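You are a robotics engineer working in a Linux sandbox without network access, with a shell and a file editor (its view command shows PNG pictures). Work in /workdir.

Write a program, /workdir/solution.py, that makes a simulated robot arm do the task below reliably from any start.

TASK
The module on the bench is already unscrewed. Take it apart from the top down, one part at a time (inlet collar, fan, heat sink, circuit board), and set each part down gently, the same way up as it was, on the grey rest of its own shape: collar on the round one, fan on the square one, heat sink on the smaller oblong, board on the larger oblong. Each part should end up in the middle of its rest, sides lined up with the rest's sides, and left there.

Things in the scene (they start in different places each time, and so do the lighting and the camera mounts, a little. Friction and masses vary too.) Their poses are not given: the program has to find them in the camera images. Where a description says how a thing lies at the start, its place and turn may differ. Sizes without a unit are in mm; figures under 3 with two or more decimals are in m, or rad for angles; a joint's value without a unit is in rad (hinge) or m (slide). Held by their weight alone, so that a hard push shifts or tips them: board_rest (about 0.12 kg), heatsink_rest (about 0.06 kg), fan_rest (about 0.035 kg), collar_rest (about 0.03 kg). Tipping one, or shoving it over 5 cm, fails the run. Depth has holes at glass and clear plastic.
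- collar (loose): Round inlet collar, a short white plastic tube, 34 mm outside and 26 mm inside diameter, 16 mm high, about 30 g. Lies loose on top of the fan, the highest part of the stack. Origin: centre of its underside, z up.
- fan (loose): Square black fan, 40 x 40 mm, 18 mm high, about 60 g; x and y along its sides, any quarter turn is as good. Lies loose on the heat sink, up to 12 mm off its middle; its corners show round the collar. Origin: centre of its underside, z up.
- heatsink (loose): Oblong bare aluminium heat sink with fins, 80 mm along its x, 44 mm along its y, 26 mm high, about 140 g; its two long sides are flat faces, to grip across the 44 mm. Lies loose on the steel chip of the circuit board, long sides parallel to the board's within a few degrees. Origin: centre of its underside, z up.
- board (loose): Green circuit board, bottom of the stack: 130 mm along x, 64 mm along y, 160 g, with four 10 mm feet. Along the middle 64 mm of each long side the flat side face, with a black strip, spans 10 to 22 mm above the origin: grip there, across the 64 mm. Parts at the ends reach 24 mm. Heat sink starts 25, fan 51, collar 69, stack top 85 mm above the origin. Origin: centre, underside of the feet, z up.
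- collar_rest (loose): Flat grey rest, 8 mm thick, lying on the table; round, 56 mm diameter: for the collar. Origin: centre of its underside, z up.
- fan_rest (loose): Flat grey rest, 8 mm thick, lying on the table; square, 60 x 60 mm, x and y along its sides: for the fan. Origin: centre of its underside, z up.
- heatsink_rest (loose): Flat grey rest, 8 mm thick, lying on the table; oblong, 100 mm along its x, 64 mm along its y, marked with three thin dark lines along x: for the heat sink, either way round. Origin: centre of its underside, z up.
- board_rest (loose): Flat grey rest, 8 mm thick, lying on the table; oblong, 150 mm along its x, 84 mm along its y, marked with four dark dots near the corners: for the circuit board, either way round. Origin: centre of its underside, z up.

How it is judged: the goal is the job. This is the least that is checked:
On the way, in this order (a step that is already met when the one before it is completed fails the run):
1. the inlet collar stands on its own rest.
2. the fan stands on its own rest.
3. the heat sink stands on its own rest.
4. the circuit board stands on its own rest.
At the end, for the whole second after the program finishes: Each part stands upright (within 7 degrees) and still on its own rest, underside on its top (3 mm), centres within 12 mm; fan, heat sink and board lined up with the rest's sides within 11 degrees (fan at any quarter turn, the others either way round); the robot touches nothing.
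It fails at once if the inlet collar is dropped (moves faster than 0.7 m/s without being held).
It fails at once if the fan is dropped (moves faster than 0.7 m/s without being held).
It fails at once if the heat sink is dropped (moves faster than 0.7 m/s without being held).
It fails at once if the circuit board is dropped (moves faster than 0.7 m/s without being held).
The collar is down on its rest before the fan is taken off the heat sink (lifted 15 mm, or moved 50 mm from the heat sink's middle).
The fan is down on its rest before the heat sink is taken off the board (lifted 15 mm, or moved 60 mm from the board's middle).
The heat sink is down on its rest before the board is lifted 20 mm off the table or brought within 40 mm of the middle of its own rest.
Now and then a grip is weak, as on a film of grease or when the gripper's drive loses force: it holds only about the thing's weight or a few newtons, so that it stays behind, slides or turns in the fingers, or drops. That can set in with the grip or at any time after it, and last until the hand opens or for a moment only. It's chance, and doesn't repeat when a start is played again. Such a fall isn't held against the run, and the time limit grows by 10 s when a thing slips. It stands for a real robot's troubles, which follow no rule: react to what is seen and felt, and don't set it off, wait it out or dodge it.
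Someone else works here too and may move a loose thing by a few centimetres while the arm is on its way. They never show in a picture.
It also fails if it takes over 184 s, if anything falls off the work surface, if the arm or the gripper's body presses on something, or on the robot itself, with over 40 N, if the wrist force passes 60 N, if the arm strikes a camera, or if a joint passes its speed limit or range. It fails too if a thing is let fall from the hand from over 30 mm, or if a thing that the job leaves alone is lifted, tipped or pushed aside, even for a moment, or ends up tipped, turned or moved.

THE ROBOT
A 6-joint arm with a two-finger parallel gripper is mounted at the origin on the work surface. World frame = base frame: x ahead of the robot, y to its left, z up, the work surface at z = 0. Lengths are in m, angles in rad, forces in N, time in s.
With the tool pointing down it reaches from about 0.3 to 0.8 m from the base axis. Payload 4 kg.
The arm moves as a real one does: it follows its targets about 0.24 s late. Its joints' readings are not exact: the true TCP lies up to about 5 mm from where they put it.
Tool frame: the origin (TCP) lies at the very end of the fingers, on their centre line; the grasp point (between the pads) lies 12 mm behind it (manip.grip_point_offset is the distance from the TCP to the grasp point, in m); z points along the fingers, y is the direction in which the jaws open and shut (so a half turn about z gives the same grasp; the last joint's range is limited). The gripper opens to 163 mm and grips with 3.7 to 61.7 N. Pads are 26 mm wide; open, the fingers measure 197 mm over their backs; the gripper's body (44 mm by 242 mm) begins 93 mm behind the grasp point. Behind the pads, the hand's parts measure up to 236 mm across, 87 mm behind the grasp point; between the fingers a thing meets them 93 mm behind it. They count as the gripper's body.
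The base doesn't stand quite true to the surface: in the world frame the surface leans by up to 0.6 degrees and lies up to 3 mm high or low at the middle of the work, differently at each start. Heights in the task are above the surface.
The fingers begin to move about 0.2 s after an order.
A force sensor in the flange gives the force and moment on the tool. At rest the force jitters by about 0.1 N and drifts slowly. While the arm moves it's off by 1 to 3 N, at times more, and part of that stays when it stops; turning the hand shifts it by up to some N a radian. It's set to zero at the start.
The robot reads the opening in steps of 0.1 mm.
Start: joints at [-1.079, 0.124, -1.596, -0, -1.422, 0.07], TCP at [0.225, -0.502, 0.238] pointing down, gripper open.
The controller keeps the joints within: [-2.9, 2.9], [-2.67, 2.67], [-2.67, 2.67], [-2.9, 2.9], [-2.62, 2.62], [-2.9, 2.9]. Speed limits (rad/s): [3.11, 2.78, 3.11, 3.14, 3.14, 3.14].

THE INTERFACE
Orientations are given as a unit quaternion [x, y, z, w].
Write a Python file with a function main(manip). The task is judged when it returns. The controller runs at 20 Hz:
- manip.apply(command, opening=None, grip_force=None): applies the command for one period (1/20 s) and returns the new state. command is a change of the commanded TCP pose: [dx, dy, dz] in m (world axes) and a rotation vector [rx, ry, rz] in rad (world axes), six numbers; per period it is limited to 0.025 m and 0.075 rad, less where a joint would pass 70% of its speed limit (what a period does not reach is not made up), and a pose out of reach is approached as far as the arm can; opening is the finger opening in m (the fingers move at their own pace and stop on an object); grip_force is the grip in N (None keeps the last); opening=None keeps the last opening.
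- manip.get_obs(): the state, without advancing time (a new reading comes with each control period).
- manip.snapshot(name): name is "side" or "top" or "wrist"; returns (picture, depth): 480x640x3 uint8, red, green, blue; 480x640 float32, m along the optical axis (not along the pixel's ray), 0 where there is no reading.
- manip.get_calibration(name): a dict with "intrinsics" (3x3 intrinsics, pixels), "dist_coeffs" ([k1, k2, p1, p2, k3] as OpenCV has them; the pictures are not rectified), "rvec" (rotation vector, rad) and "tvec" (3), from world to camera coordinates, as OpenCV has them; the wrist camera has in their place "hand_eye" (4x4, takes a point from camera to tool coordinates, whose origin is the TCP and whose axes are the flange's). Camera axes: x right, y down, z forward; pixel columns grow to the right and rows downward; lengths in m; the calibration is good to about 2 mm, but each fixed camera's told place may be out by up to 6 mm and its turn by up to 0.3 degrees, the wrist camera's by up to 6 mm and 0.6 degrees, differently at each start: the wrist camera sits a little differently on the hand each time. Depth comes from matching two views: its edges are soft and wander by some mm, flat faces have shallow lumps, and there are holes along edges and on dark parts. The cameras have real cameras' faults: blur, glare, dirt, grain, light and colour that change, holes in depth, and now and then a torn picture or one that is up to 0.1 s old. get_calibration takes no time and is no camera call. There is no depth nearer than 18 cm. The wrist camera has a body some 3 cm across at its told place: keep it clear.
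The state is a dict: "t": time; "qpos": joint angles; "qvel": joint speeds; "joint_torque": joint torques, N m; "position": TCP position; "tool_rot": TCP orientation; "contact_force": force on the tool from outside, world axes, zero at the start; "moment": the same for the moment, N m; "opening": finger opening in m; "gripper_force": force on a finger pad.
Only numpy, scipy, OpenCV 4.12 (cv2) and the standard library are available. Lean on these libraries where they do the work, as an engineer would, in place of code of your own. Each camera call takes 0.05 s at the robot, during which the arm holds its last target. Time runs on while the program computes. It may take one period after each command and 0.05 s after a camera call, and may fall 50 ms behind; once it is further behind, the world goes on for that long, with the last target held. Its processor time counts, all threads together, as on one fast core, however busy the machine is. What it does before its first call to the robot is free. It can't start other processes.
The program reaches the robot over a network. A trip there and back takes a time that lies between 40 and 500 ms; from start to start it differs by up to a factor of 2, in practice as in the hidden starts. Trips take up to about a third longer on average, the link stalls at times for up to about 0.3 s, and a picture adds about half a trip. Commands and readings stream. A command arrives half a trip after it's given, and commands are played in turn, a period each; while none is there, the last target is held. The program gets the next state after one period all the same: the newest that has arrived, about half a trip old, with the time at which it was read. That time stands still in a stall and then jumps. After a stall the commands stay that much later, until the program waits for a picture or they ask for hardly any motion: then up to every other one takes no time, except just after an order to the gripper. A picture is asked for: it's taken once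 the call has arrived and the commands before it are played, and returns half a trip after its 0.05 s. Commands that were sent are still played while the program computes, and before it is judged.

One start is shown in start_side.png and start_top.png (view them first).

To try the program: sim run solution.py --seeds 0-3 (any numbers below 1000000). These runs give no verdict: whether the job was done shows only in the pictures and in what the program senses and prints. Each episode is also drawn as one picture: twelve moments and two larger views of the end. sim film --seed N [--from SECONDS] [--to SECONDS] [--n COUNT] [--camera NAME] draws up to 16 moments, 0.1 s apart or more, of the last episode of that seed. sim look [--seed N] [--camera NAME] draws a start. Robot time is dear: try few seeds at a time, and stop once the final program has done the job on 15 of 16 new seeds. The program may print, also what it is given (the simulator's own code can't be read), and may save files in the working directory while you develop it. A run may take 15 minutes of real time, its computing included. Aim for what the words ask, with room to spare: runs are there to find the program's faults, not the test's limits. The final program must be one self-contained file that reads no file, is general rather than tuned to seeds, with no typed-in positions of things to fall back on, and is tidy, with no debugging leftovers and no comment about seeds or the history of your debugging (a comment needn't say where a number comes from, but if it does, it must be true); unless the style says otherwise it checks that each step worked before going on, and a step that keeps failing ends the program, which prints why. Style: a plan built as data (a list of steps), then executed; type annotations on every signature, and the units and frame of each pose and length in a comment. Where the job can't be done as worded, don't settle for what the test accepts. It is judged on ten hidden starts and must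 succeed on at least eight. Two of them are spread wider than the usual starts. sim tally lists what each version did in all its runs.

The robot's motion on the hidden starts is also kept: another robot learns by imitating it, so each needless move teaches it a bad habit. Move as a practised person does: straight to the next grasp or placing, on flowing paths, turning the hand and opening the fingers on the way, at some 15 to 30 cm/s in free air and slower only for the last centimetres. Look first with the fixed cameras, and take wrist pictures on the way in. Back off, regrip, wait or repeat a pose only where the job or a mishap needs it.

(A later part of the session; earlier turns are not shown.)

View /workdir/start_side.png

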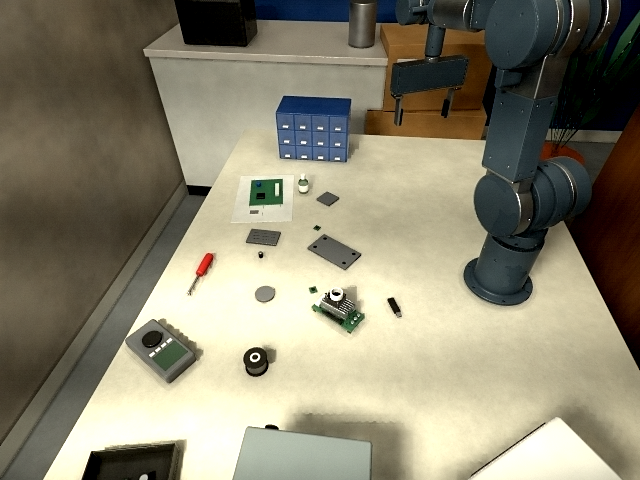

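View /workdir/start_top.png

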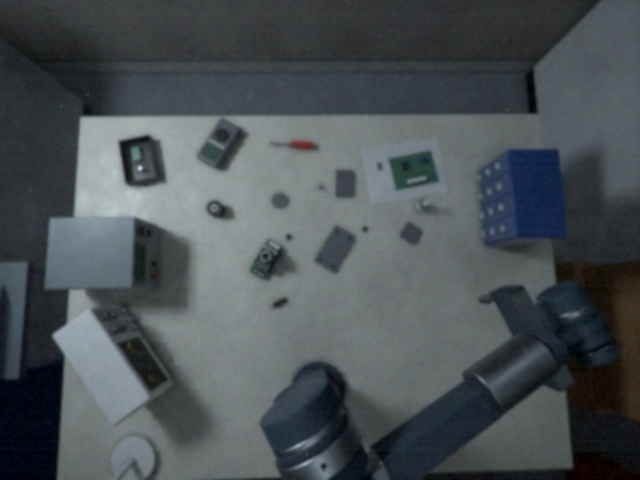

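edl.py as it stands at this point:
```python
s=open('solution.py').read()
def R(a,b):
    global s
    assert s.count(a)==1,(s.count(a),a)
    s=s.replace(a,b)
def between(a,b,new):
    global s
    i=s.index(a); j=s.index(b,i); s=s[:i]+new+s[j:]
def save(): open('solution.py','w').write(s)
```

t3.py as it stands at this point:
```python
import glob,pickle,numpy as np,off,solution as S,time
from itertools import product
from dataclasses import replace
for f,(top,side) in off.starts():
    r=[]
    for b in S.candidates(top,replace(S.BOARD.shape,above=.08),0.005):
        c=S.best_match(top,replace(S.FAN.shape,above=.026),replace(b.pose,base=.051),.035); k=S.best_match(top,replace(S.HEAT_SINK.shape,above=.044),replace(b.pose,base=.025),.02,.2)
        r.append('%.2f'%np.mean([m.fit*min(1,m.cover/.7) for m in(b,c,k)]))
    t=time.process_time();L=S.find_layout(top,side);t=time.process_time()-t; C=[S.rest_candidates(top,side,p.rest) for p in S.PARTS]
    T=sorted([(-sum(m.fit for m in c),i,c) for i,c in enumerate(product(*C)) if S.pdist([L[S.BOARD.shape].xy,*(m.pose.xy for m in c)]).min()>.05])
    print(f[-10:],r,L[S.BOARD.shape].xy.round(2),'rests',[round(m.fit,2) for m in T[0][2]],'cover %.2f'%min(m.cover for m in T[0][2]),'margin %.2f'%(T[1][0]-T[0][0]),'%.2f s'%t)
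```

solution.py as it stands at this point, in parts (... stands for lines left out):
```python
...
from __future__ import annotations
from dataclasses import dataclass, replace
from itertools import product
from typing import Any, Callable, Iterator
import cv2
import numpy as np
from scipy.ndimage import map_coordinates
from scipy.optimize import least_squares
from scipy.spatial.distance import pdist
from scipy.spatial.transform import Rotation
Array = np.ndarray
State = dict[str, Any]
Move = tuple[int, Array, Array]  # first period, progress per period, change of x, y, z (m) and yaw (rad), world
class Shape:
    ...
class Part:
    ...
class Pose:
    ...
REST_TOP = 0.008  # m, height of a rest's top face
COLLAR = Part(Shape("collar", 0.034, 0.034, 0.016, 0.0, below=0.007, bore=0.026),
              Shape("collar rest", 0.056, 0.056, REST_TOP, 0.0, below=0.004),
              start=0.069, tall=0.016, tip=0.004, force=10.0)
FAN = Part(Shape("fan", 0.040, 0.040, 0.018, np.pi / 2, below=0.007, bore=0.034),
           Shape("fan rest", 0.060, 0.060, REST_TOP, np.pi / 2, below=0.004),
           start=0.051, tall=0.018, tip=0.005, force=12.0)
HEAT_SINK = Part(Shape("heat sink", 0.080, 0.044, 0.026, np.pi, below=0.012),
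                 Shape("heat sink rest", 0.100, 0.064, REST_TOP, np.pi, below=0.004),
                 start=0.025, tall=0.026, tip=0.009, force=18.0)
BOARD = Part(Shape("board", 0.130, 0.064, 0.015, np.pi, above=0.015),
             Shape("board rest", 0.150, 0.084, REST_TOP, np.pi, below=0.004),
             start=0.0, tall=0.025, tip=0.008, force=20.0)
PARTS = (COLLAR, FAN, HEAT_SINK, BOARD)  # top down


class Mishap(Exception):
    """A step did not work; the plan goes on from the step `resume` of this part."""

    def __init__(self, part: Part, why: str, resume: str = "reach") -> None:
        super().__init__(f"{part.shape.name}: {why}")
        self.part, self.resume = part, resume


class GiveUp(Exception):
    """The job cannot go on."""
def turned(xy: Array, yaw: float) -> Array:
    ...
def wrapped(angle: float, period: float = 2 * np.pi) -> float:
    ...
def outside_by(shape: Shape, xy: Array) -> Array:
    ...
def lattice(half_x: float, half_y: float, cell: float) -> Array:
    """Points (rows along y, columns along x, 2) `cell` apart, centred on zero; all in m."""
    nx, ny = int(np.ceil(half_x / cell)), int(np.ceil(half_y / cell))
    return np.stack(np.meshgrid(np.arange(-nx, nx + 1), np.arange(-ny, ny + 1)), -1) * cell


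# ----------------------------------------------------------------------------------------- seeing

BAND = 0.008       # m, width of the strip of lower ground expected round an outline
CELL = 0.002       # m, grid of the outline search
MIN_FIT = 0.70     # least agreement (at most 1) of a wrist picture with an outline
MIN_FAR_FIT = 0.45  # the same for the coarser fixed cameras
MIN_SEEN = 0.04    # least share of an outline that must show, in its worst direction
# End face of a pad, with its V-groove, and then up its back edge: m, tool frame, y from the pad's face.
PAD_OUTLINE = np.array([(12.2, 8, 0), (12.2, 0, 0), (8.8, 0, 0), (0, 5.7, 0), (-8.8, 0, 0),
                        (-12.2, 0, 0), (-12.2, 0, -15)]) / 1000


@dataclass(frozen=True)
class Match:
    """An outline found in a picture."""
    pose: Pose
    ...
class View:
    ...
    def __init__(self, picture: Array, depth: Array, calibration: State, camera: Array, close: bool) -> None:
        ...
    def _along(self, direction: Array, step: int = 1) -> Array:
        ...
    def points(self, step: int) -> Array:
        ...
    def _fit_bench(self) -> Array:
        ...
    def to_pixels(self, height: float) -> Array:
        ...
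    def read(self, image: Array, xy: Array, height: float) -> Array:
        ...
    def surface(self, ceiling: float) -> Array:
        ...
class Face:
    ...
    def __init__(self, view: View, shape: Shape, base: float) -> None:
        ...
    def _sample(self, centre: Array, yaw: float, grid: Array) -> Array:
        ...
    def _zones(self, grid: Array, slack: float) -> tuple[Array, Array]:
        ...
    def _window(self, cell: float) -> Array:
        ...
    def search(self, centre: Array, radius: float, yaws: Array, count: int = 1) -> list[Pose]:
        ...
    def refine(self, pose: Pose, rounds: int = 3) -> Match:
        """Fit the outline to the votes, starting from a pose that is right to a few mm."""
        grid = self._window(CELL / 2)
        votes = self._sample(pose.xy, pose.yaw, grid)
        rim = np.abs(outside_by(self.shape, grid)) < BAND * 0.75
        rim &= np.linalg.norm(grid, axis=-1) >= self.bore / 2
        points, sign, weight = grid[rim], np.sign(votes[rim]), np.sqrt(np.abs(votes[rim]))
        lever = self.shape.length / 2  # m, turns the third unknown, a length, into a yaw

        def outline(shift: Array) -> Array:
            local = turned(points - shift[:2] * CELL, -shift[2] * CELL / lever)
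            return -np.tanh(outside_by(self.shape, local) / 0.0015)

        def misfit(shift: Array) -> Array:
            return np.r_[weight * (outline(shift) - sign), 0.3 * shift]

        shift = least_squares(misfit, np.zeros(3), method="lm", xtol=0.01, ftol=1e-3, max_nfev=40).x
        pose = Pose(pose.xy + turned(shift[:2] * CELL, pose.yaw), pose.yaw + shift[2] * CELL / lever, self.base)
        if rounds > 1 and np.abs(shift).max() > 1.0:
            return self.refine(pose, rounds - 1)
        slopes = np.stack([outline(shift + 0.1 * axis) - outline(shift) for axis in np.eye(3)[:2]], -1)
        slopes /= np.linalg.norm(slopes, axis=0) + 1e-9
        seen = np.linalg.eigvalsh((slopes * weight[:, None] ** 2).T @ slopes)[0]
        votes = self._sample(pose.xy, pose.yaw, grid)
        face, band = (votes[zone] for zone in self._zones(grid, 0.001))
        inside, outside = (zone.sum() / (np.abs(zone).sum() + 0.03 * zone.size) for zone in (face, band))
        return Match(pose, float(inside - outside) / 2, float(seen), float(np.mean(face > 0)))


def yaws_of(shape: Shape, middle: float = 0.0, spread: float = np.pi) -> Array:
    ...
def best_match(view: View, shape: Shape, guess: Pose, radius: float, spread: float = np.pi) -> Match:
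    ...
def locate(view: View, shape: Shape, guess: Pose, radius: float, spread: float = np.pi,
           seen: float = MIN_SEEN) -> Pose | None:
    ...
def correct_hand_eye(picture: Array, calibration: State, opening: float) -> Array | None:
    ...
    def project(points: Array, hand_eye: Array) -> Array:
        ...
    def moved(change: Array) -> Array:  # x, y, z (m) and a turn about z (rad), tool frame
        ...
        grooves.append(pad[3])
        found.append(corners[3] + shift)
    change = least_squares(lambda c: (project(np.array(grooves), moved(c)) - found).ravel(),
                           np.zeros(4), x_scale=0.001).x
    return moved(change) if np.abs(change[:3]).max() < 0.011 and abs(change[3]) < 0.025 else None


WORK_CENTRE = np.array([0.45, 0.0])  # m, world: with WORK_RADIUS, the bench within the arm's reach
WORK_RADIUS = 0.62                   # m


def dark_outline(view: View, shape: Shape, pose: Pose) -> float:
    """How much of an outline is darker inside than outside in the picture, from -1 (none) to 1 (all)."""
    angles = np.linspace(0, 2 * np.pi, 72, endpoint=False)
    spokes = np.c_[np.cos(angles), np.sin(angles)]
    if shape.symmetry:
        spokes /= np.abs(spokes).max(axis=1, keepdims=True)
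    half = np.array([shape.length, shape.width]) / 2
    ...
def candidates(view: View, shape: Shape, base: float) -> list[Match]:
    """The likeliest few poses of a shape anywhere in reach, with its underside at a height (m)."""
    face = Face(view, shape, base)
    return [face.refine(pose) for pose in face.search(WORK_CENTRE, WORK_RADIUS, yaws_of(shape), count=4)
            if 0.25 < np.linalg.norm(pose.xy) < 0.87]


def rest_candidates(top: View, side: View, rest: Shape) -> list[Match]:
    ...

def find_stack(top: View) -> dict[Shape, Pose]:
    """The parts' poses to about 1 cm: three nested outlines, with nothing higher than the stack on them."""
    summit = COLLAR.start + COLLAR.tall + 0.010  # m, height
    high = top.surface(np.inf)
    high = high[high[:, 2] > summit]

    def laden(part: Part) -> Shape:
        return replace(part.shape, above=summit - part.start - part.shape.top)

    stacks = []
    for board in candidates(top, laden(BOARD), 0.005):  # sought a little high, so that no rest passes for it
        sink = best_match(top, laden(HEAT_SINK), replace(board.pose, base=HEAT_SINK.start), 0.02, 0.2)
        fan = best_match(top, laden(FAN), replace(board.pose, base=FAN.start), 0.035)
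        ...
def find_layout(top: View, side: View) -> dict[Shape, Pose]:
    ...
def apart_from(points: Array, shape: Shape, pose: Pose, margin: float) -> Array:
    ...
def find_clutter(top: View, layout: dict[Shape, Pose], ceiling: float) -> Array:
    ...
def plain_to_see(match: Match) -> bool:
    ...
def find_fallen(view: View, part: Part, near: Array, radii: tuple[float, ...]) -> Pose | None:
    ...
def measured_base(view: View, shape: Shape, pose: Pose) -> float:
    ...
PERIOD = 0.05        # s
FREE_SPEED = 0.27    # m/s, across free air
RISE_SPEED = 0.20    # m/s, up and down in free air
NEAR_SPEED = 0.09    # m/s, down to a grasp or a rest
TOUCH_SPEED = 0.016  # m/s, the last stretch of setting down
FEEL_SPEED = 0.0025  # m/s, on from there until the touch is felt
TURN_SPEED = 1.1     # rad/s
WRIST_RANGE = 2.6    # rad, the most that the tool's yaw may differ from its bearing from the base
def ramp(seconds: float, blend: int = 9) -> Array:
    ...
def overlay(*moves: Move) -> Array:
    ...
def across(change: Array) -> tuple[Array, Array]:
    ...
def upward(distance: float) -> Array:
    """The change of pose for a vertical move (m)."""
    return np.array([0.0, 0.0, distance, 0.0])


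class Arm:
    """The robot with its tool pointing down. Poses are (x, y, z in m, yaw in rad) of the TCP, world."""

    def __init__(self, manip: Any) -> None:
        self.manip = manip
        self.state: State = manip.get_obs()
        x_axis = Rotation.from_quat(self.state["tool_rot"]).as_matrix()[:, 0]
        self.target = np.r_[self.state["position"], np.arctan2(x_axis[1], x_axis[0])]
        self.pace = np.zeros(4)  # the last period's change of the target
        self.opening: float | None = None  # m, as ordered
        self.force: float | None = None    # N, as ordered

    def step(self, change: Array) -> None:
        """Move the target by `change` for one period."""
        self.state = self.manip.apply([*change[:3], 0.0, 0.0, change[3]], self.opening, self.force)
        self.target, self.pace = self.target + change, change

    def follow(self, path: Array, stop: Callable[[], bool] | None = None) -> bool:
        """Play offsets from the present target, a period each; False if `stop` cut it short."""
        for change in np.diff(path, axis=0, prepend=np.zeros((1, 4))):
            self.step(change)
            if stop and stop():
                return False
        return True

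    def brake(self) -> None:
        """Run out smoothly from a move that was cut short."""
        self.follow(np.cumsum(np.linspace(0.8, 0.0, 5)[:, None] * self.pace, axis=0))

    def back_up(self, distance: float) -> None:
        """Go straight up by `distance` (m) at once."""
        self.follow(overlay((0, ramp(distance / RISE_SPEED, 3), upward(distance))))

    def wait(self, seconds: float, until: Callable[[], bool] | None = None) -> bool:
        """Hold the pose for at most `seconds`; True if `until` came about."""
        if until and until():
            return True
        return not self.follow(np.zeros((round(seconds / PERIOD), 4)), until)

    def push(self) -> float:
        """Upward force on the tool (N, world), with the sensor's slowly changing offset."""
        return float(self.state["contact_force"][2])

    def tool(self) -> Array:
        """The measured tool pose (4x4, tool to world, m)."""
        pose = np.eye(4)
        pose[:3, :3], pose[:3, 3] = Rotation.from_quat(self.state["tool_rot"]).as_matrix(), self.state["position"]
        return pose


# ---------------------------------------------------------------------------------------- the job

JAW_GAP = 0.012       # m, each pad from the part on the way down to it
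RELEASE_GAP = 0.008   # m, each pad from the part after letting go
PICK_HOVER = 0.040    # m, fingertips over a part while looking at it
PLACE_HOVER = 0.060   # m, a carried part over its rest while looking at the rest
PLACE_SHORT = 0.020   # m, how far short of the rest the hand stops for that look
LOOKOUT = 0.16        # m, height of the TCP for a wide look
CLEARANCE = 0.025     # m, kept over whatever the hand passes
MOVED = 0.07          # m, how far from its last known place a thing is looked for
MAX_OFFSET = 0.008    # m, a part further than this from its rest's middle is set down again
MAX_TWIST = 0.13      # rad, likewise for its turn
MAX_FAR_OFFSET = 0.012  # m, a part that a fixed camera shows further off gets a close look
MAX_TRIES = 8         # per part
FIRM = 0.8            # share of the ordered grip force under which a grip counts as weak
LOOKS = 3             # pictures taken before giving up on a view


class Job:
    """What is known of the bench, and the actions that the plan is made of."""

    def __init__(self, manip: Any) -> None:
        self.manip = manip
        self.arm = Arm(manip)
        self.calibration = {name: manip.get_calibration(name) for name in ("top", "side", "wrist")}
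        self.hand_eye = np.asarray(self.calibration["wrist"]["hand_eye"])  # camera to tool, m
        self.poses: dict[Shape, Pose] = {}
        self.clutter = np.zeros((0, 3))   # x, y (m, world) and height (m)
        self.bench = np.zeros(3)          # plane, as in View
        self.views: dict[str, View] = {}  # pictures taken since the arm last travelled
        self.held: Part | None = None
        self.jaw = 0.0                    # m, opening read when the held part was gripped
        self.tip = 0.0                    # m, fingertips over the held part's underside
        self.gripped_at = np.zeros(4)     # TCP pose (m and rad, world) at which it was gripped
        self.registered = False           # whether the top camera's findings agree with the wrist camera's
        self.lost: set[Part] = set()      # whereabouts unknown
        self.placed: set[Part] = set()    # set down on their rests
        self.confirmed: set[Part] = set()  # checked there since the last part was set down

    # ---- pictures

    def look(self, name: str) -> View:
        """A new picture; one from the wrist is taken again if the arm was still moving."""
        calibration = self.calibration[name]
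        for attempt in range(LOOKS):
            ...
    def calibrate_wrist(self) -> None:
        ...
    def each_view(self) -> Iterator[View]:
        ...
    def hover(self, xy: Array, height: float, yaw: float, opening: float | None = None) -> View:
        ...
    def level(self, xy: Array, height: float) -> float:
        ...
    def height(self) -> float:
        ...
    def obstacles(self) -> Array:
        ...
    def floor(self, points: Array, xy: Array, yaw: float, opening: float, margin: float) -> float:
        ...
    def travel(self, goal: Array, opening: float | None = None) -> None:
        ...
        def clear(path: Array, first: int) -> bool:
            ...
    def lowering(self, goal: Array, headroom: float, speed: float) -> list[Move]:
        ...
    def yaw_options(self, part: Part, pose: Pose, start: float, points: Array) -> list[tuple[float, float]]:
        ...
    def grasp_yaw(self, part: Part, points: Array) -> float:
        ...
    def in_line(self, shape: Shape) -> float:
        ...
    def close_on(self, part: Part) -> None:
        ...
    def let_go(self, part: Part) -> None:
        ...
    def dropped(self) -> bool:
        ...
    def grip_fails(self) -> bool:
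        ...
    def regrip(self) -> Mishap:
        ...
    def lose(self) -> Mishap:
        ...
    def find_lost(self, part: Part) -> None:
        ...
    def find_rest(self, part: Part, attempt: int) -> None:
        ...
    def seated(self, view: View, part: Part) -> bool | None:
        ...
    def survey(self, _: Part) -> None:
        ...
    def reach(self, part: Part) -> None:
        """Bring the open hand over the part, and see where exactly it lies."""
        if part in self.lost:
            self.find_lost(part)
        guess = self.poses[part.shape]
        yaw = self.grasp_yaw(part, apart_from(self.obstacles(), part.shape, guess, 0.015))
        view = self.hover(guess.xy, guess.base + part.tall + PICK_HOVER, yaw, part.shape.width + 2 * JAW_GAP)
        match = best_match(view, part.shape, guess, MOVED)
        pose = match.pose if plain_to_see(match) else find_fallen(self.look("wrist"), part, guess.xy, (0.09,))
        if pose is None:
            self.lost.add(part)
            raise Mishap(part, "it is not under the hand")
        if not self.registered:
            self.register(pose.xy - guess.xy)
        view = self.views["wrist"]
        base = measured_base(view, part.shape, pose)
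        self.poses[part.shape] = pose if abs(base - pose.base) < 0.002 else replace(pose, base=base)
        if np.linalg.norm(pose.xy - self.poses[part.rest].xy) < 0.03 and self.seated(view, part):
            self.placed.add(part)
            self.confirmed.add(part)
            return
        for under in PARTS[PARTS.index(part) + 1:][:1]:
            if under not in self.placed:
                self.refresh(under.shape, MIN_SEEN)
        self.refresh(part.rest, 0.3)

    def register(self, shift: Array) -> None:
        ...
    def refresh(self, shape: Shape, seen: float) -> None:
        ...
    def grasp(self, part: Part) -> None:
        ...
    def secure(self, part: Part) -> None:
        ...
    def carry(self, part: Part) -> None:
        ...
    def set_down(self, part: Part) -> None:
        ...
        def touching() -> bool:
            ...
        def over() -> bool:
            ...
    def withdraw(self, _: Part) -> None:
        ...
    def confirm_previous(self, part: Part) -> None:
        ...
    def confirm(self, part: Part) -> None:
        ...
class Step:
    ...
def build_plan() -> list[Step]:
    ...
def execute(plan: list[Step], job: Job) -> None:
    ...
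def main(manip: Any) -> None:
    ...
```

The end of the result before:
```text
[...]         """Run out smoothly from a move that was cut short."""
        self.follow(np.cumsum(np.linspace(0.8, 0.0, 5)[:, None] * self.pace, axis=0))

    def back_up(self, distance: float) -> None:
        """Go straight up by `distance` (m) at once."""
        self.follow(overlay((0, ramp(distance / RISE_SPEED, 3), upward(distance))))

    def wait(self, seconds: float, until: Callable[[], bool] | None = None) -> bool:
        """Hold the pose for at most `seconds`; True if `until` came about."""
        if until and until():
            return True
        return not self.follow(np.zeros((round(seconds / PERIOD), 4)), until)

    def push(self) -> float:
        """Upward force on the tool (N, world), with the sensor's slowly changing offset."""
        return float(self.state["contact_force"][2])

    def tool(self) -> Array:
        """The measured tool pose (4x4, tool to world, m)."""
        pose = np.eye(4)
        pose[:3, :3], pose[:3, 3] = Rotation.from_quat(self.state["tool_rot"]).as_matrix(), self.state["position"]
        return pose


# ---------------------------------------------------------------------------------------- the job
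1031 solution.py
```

```bash
cd /workdir; cat > ed10.py <<'E'
from edl import *
R("yaws_of(shape), count=4)","yaws_of(shape), count=6)")
between("BAND = 0.008","# End face",'''BAND = 0.008        # m, width of the strip of lower ground expected round an outline
CELL = 0.002        # m, grid of the outline search
MIN_FIT = 0.70      # least agreement (at most 1) of a wrist picture with an outline
MIN_FAR_FIT = 0.45  # the same for the coarser fixed cameras
MIN_SEEN = 0.04     # least share of an outline that must show, in its worst direction
WORK_CENTRE = np.array([0.45, 0.0])  # m, world: with WORK_RADIUS, the bench within the arm's reach
WORK_RADIUS = 0.62                   # m
''')
R('''WORK_CENTRE = np.array([0.45, 0.0])  # m, world: with WORK_RADIUS, the bench within the arm's reach
WORK_RADIUS = 0.62                   # m


def dark''','def dark')
R("  # m, turns the third unknown, a length, into a yaw","  # m; the unknowns are x, y and the sweep of the shape's end, in cells")
between("JAW_GAP = 0.012","\n\nclass Job",'''JAW_GAP = 0.012         # m, each pad from the part on the way down to it
RELEASE_GAP = 0.008     # m, each pad from the part after letting go
PICK_HOVER = 0.040      # m, fingertips over a part while looking at it
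PLACE_HOVER = 0.060     # m, a carried part over its rest while looking at the rest
PLACE_SHORT = 0.020     # m, how far short of the rest the hand stops for that look
LOOKOUT = 0.16          # m, height of the TCP for a wide look
CLEARANCE = 0.025       # m, kept over whatever the hand passes
MOVED = 0.07            # m, how far from its last known place a thing is looked for
MAX_OFFSET = 0.008      # m, a part further than this from its rest's middle is set down again
MAX_TWIST = 0.13        # rad, likewise for its turn
MAX_FAR_OFFSET = 0.012  # m, a part that a fixed camera shows further off gets a close look
FIRM = 0.8              # share of the ordered grip force under which a grip counts as weak
MAX_TRIES = 8           # per part
LOOKS = 3               # pictures taken before giving up on a view
''')
between("        self.clutter = np.zeros((0, 3))","    # ---- pictures",'''        self.clutter = np.zeros((0, 3))    # x, y (m, world) and height (m)
        self.bench = np.zeros(3)           # plane, as in View
        self.views: dict[str, View] = {}   # pictures taken since the arm last travelled
        self.registered = False            # whether the top camera's error has been taken out of the poses
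        self.held: Part | None = None
        self.jaw = 0.0                     # m, opening read when the held part was gripped
        self.tip = 0.0                     # m, fingertips over the held part's underside
        self.gripped_at = np.zeros(4)      # TCP pose (m and rad, world) at which it was gripped
        self.lost: set[Part] = set()       # whereabouts unknown
        self.placed: set[Part] = set()     # set down on their rests
        self.confirmed: set[Part] = set()  # checked there since the last part was set down

''')
R('''        for under in PARTS[PARTS.index(part) + 1:][:1]:
            if under not in self.placed:
                self.refresh(under.shape, MIN_SEEN)
''','''        waiting = [other for other in PARTS if other != part and other not in self.placed]
        if waiting:
            self.refresh(waiting[0].shape, MIN_SEEN)
''')
R('''    part: Part
    always''','''    part: Part | None = None
    always''') if False else None
save()
E
python3 ed10.py; cat > t6.py <<'E'
import glob,numpy as np,solution as S,off,collections
R=collections.defaultdict(list)
for f in sorted(glob.glob('rec/*')):
    d=off.load(f); ev=d['ev']
    for a,e in zip(ev,ev[1:]):
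        if a[0]=='step' and a[3]=='reach' and e[0]=='match' and e[10]>.78:
            p=[p for p in S.PARTS if p.shape.name==e[3]][0]
            if e[7]!=p.start: continue
            n,im,o,tg=d['shots'][e[2]]; v=off.wrist(im,d['cal'][n],o,d['he']); R[e[3]].append(1000*(S.measured_base(v,p.shape,S.Pose(e[8],e[9],e[7]))-p.start))
for k,v in R.items(): print(k,len(v),np.round([np.mean(v),np.min(v),np.max(v)],1))
E
python3 t6.py; python3 t3.py | awk '{print $(NF-3),$(NF-2),$(NF-1)}' | sort | head -4; python3 -m pyflakes solution.py 2>&1 | head
```

```text
collar 35 [ 0.1 -0.2  0.5]
fan 36 [ 0.3 -0.1  0.7]
heat sink 40 [-0.3 -0.8  0. ]
board 40 [0. 0. 0.]
margin 0.18 1.20
margin 0.32 1.30
margin 0.36 1.15
margin 0.37 1.24
```

```bash
cd /workdir; sim run solution.py --seeds 100-107
```

```text
seed 100: ran (48.86 s, 1.53 s of it while the program computed)
  peaks (forces smoothed over 0.04 s; joint_speed as a share of its limit): {'wrist_N': 16.61, 'joint_speed': 0.49}
  printed:
    board: 4.7 mm and 0.6 deg off its rest's middle
    fan: 4.7 mm and -0.8 deg off its rest's middle
    collar: 2.1 mm and 0.0 deg off its rest's middle
    done: all four parts stand on their rests
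seed 101: ran (51.8 s, 1.5 s of it while the program computed)
  peaks (forces smoothed over 0.04 s; joint_speed as a share of its limit): {'wrist_N': 19.98, 'joint_speed': 0.44}
  printed:
    collar: 1.5 mm and 0.0 deg off its rest's middle
    board: 2.8 mm and -1.3 deg off its rest's middle
    collar: 2.3 mm and 0.0 deg off its rest's middle
    done: all four parts stand on their rests
seed 102: ran (46.3 s, 1.49 s of it while the program computed)
  peaks (forces smoothed over 0.04 s; joint_speed as a share of its limit): {'wrist_N': 18.83, 'joint_speed': 0.39}; upsets: ['collar_rest was moved 26 mm at 9.0 s']
  printed:
    board: 2.2 mm and 0.2 deg off its rest's middle
    fan: 2.5 mm and -0.2 deg off its rest's middle
    done: all four parts stand on their rests
seed 103: ran (49.18 s, 1.55 s of it while the program computed)
  peaks (forces smoothed over 0.04 s; joint_speed as a share of its limit): {'wrist_N': 26.67, 'joint_speed': 0.42}; upsets: ['collar_rest was moved 18 mm at 5.2 s']
  printed:
    collar: 1.2 mm and 0.0 deg off its rest's middle
    fan: 2.1 mm and 0.6 deg off its rest's middle
    board: 2.2 mm and -1.2 deg off its rest's middle
    done: all four parts stand on their rests
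seed 104: ran (53.63 s, 1.64 s of it while the program computed)
  peaks (forces smoothed over 0.04 s; joint_speed as a share of its limit): {'wrist_N': 14.39, 'joint_speed': 0.36}
  printed:
    40.3 s, board: it slipped out of the fingers
    board: 3.1 mm and 0.3 deg off its rest's middle
    fan: 1.6 mm and 1.9 deg off its rest's middle
    done: all four parts stand on their rests
seed 105: ran (49.24 s, 1.68 s of it while the program computed)
  peaks (forces smoothed over 0.04 s; joint_speed as a share of its limit): {'wrist_N': 16.59, 'joint_speed': 0.39}; upsets: ['collar_rest was moved 29 mm at 9.7 s']
  printed:
    fan: 0.7 mm and 0.3 deg off its rest's middle
    board: 2.4 mm and -0.1 deg off its rest's middle
    collar: 1.8 mm and 0.0 deg off its rest's middle
    done: all four parts stand on their rests
seed 106: ran (50.03 s, 1.58 s of it while the program computed)
  peaks (forces smoothed over 0.04 s; joint_speed as a share of its limit): {'wrist_N': 19.8, 'joint_speed': 0.3}
  printed:
    board: 3.5 mm and -1.0 deg off its rest's middle
    done: all four parts stand on their rests
seed 107: ran (48.21 s, 1.52 s of it while the program computed)
  peaks (forces smoothed over 0.04 s; joint_speed as a share of its limit): {'wrist_N': 16.59, 'joint_speed': 0.4}
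  printed:
    collar: 1.2 mm and 0.0 deg off its rest's middle
    board: 0.9 mm and 0.4 deg off its rest's middle
    fan: 0.8 mm and 0.1 deg off its rest's middle
    done: all four parts stand on their rests
seed 100 drawn, picture: /workdir/pics/film_53_100.png
seed 101 drawn, picture: /workdir/pics/film_53_101.png
seed 102 drawn, picture: /workdir/pics/film_53_102.png
seed 103 drawn, picture: /workdir/pics/film_53_103.png
seed 104 drawn, picture: /workdir/pics/film_53_104.png
seed 105 drawn, picture: /workdir/pics/film_53_105.png
seed 106 drawn, picture: /workdir/pics/film_53_106.png
seed 107 drawn, picture: /workdir/pics/film_53_107.png
8 run
```

```bash
cd /workdir; sim run solution.py --seeds 108-115; python3 - <<'E'
import cv2,glob,numpy as np
T=[]
for s in range(100,116):
    im=cv2.imread(sorted(glob.glob(f'pics/film_*_{s}.png'))[-1]); t=cv2.resize(im[675+110:675+340,600+150:600+450],None,fx=1.6,fy=1.6,interpolation=cv2.INTER_CUBIC); cv2.putText(t,str(s),(5,20),0,.7,(0,255,255),2); T.append(t)
cv2.imwrite('w.png',np.vstack([np.hstack(T[i:i+4]) for i in range(0,16,4)]))
E
sim tally
```

View /workdir/w.png

```text
seed 108: ran (53.28 s, 1.65 s of it while the program computed)
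  peaks (forces smoothed over 0.04 s; joint_speed as a share of its limit): {'wrist_N': 16.8, 'joint_speed': 0.42}; upsets: ['collar_rest was moved 27 mm at 5.1 s']
  printed:
    board: 0.8 mm and 0.6 deg off its rest's middle
    done: all four parts stand on their rests
seed 109: ran (53.47 s, 1.51 s of it while the program computed)
  peaks (forces smoothed over 0.04 s; joint_speed as a share of its limit): {'wrist_N': 13.14, 'joint_speed': 0.4}
  printed:
    collar: 1.5 mm and 0.0 deg off its rest's middle
    board: 6.4 mm and -0.3 deg off its rest's middle
    fan: 2.5 mm and 0.8 deg off its rest's middle
    collar: 1.9 mm and 0.0 deg off its rest's middle
    done: all four parts stand on their rests
seed 110: ran (51.97 s, 1.57 s of it while the program computed)
  peaks (forces smoothed over 0.04 s; joint_speed as a share of its limit): {'wrist_N': 12.88, 'joint_speed': 0.44}
  printed:
    collar: 1.2 mm and 0.0 deg off its rest's middle
    board: 1.8 mm and -0.4 deg off its rest's middle
    fan: 5.7 mm and -0.0 deg off its rest's middle
    collar: 2.1 mm and 0.0 deg off its rest's middle
    done: all four parts stand on their rests
seed 111: ran (51.79 s, 1.65 s of it while the program computed)
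  peaks (forces smoothed over 0.04 s; joint_speed as a share of its limit): {'wrist_N': 13.24, 'joint_speed': 0.27}
  printed:
    29.9 s, heat sink: the grip is weak
    board: 1.2 mm and 0.3 deg off its rest's middle
    done: all four parts stand on their rests
seed 112: ran (51.79 s, 1.66 s of it while the program computed)
  peaks (forces smoothed over 0.04 s; joint_speed as a share of its limit): {'wrist_N': 20.54, 'joint_speed': 0.42}
  printed:
    20.4 s, fan: the grip is weak
    fan: 2.7 mm and -1.0 deg off its rest's middle
    board: 2.2 mm and -0.6 deg off its rest's middle
    heat sink: 3.8 mm and 1.3 deg off its rest's middle
    fan: 3.1 mm and 0.6 deg off its rest's middle
    collar: 2.4 mm and 0.0 deg off its rest's middle
    done: all four parts stand on their rests
seed 113: ran (51.48 s, 1.49 s of it while the program computed)
  peaks (forces smoothed over 0.04 s; joint_speed as a share of its limit): {'wrist_N': 19.22, 'joint_speed': 0.48}
  printed:
    collar: 2.8 mm and 0.0 deg off its rest's middle
    fan: 4.6 mm and 1.5 deg off its rest's middle
    board: 2.7 mm and 0.8 deg off its rest's middle
    done: all four parts stand on their rests
seed 114: ran (49.53 s, 1.62 s of it while the program computed)
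  peaks (forces smoothed over 0.04 s; joint_speed as a share of its limit): {'wrist_N': 21.6, 'joint_speed': 0.23}
  printed:
    19.6 s, fan: the grip is weak
    board: 3.3 mm and 0.4 deg off its rest's middle
    fan: 2.3 mm and 0.2 deg off its rest's middle
    collar: 1.7 mm and 0.0 deg off its rest's middle
    done: all four parts stand on their rests
seed 115: ran (45.44 s, 1.52 s of it while the program computed)
  peaks (forces smoothed over 0.04 s; joint_speed as a share of its limit): {'wrist_N': 22.45, 'joint_speed': 0.3}
  printed:
    fan: 2.3 mm and 0.6 deg off its rest's middle
    board: 3.0 mm and 0.1 deg off its rest's middle
    fan: 2.8 mm and 0.3 deg off its rest's middle
    collar: 0.7 mm and 0.0 deg off its rest's middle
    done: all four parts stand on their rests
seed 108 drawn, picture: /workdir/pics/film_61_108.png
seed 109 drawn, picture: /workdir/pics/film_61_109.png
seed 110 drawn, picture: /workdir/pics/film_61_110.png
seed 111 drawn, picture: /workdir/pics/film_61_111.png
seed 112 drawn, picture: /workdir/pics/film_61_112.png
seed 113 drawn, picture: /workdir/pics/film_61_113.png
seed 114 drawn, picture: /workdir/pics/film_61_114.png
seed 115 drawn, picture: /workdir/pics/film_61_115.png
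8 run
version 1, probe.py: 6 runs, on seeds 0-5; peak wrist force 0 N, highest fall 0 mm, largest shift of a thing to be left alone 0 mm
version 2, probe2.py: 2 runs, on seeds 6-7; peak wrist force 1 N, highest fall 0 mm, largest shift of a thing to be left alone 0 mm
version 3, dev.py: 1 runs, on seeds 0; peak wrist force 18 N, highest fall 0 mm, largest shift of a thing to be left alone 0 mm
version 4, dev.py: 4 runs, on seeds 0-3; peak wrist force 18 N, highest fall 0 mm, largest shift of a thing to be left alone 0 mm
version 5, dev.py: 4 runs, on seeds 0-3; peak wrist force 21 N, highest fall 0 mm, largest shift of a thing to be left alone 0 mm
version 6, dev.py: 6 runs, on seeds 4-9; peak wrist force 43 N, highest fall 1 mm, largest shift of a thing to be left alone 0 mm
version 7, drop.py: 4 runs, on seeds 10-13; peak wrist force 61 N, highest fall 44 mm, largest shift of a thing to be left alone 0 mm
version 8, dev.py: 6 runs, on seeds 14-19; peak wrist force 63 N, highest fall 0 mm, largest shift of a thing to be left alone 0 mm
version 9, drop.py: 4 runs, on seeds 19-22; peak wrist force 18 N, highest fall 63 mm, largest shift of a thing to be left alone 0 mm
version 10, drop.py: 4 runs, on seeds 22-25; peak wrist force 34 N, highest fall 54 mm, largest shift of a thing to be left alone 0 mm
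version 11, dev.py: 4 runs, on seeds 26-29; peak wrist force 17 N, highest fall 0 mm, largest shift of a thing to be left alone 0 mm
version 12, solution.py as it stands: 16 runs, on seeds 100-115; peak wrist force 27 N, highest fall 0 mm, largest shift of a thing to be left alone 0 mm
```

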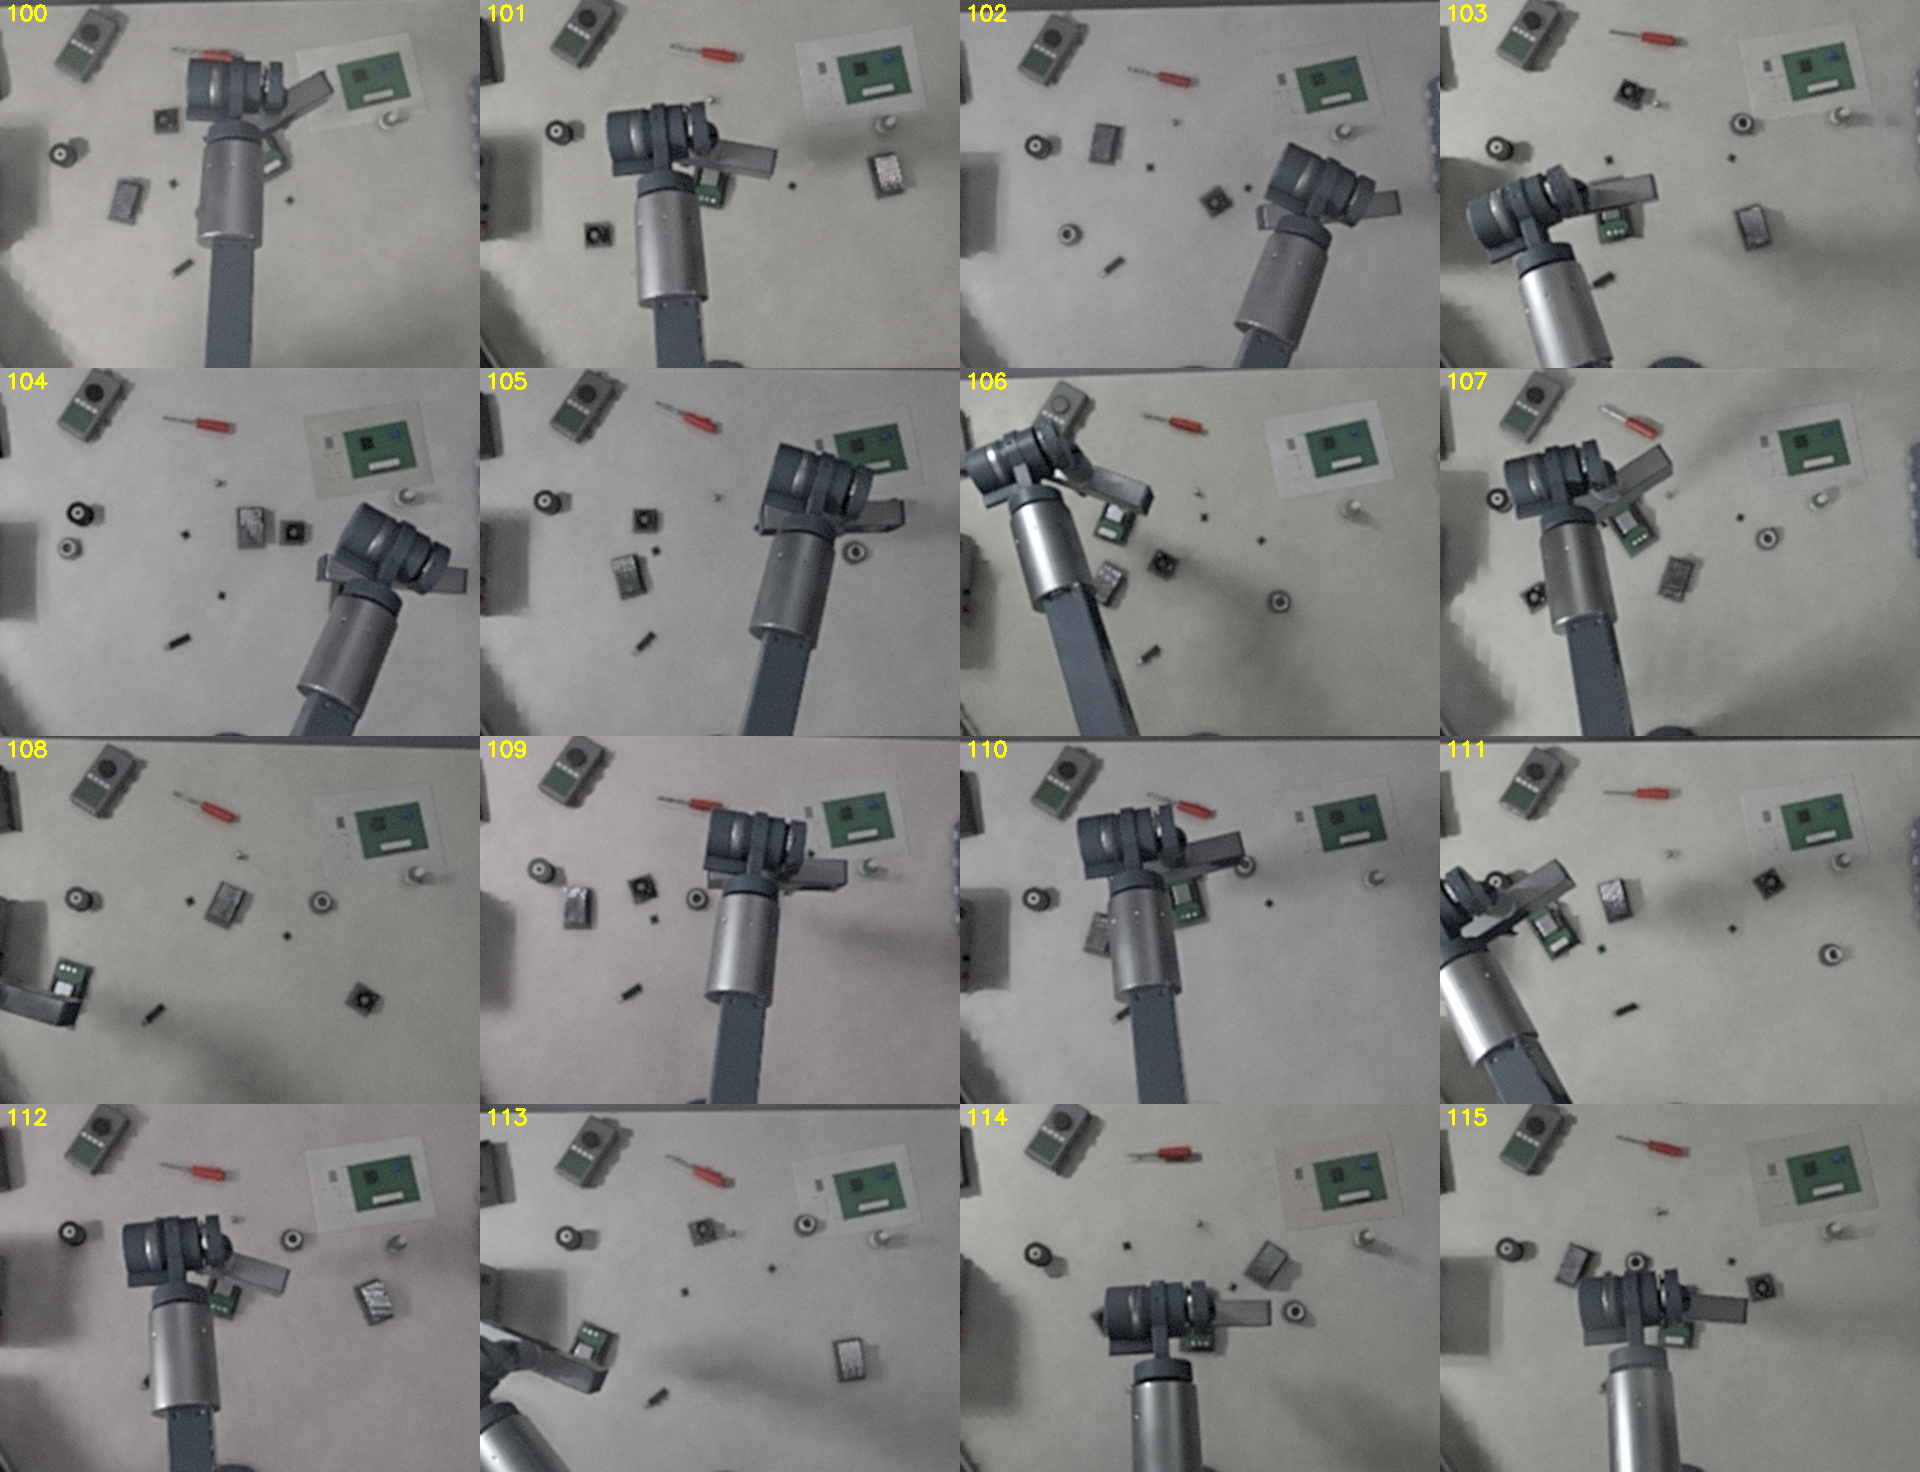

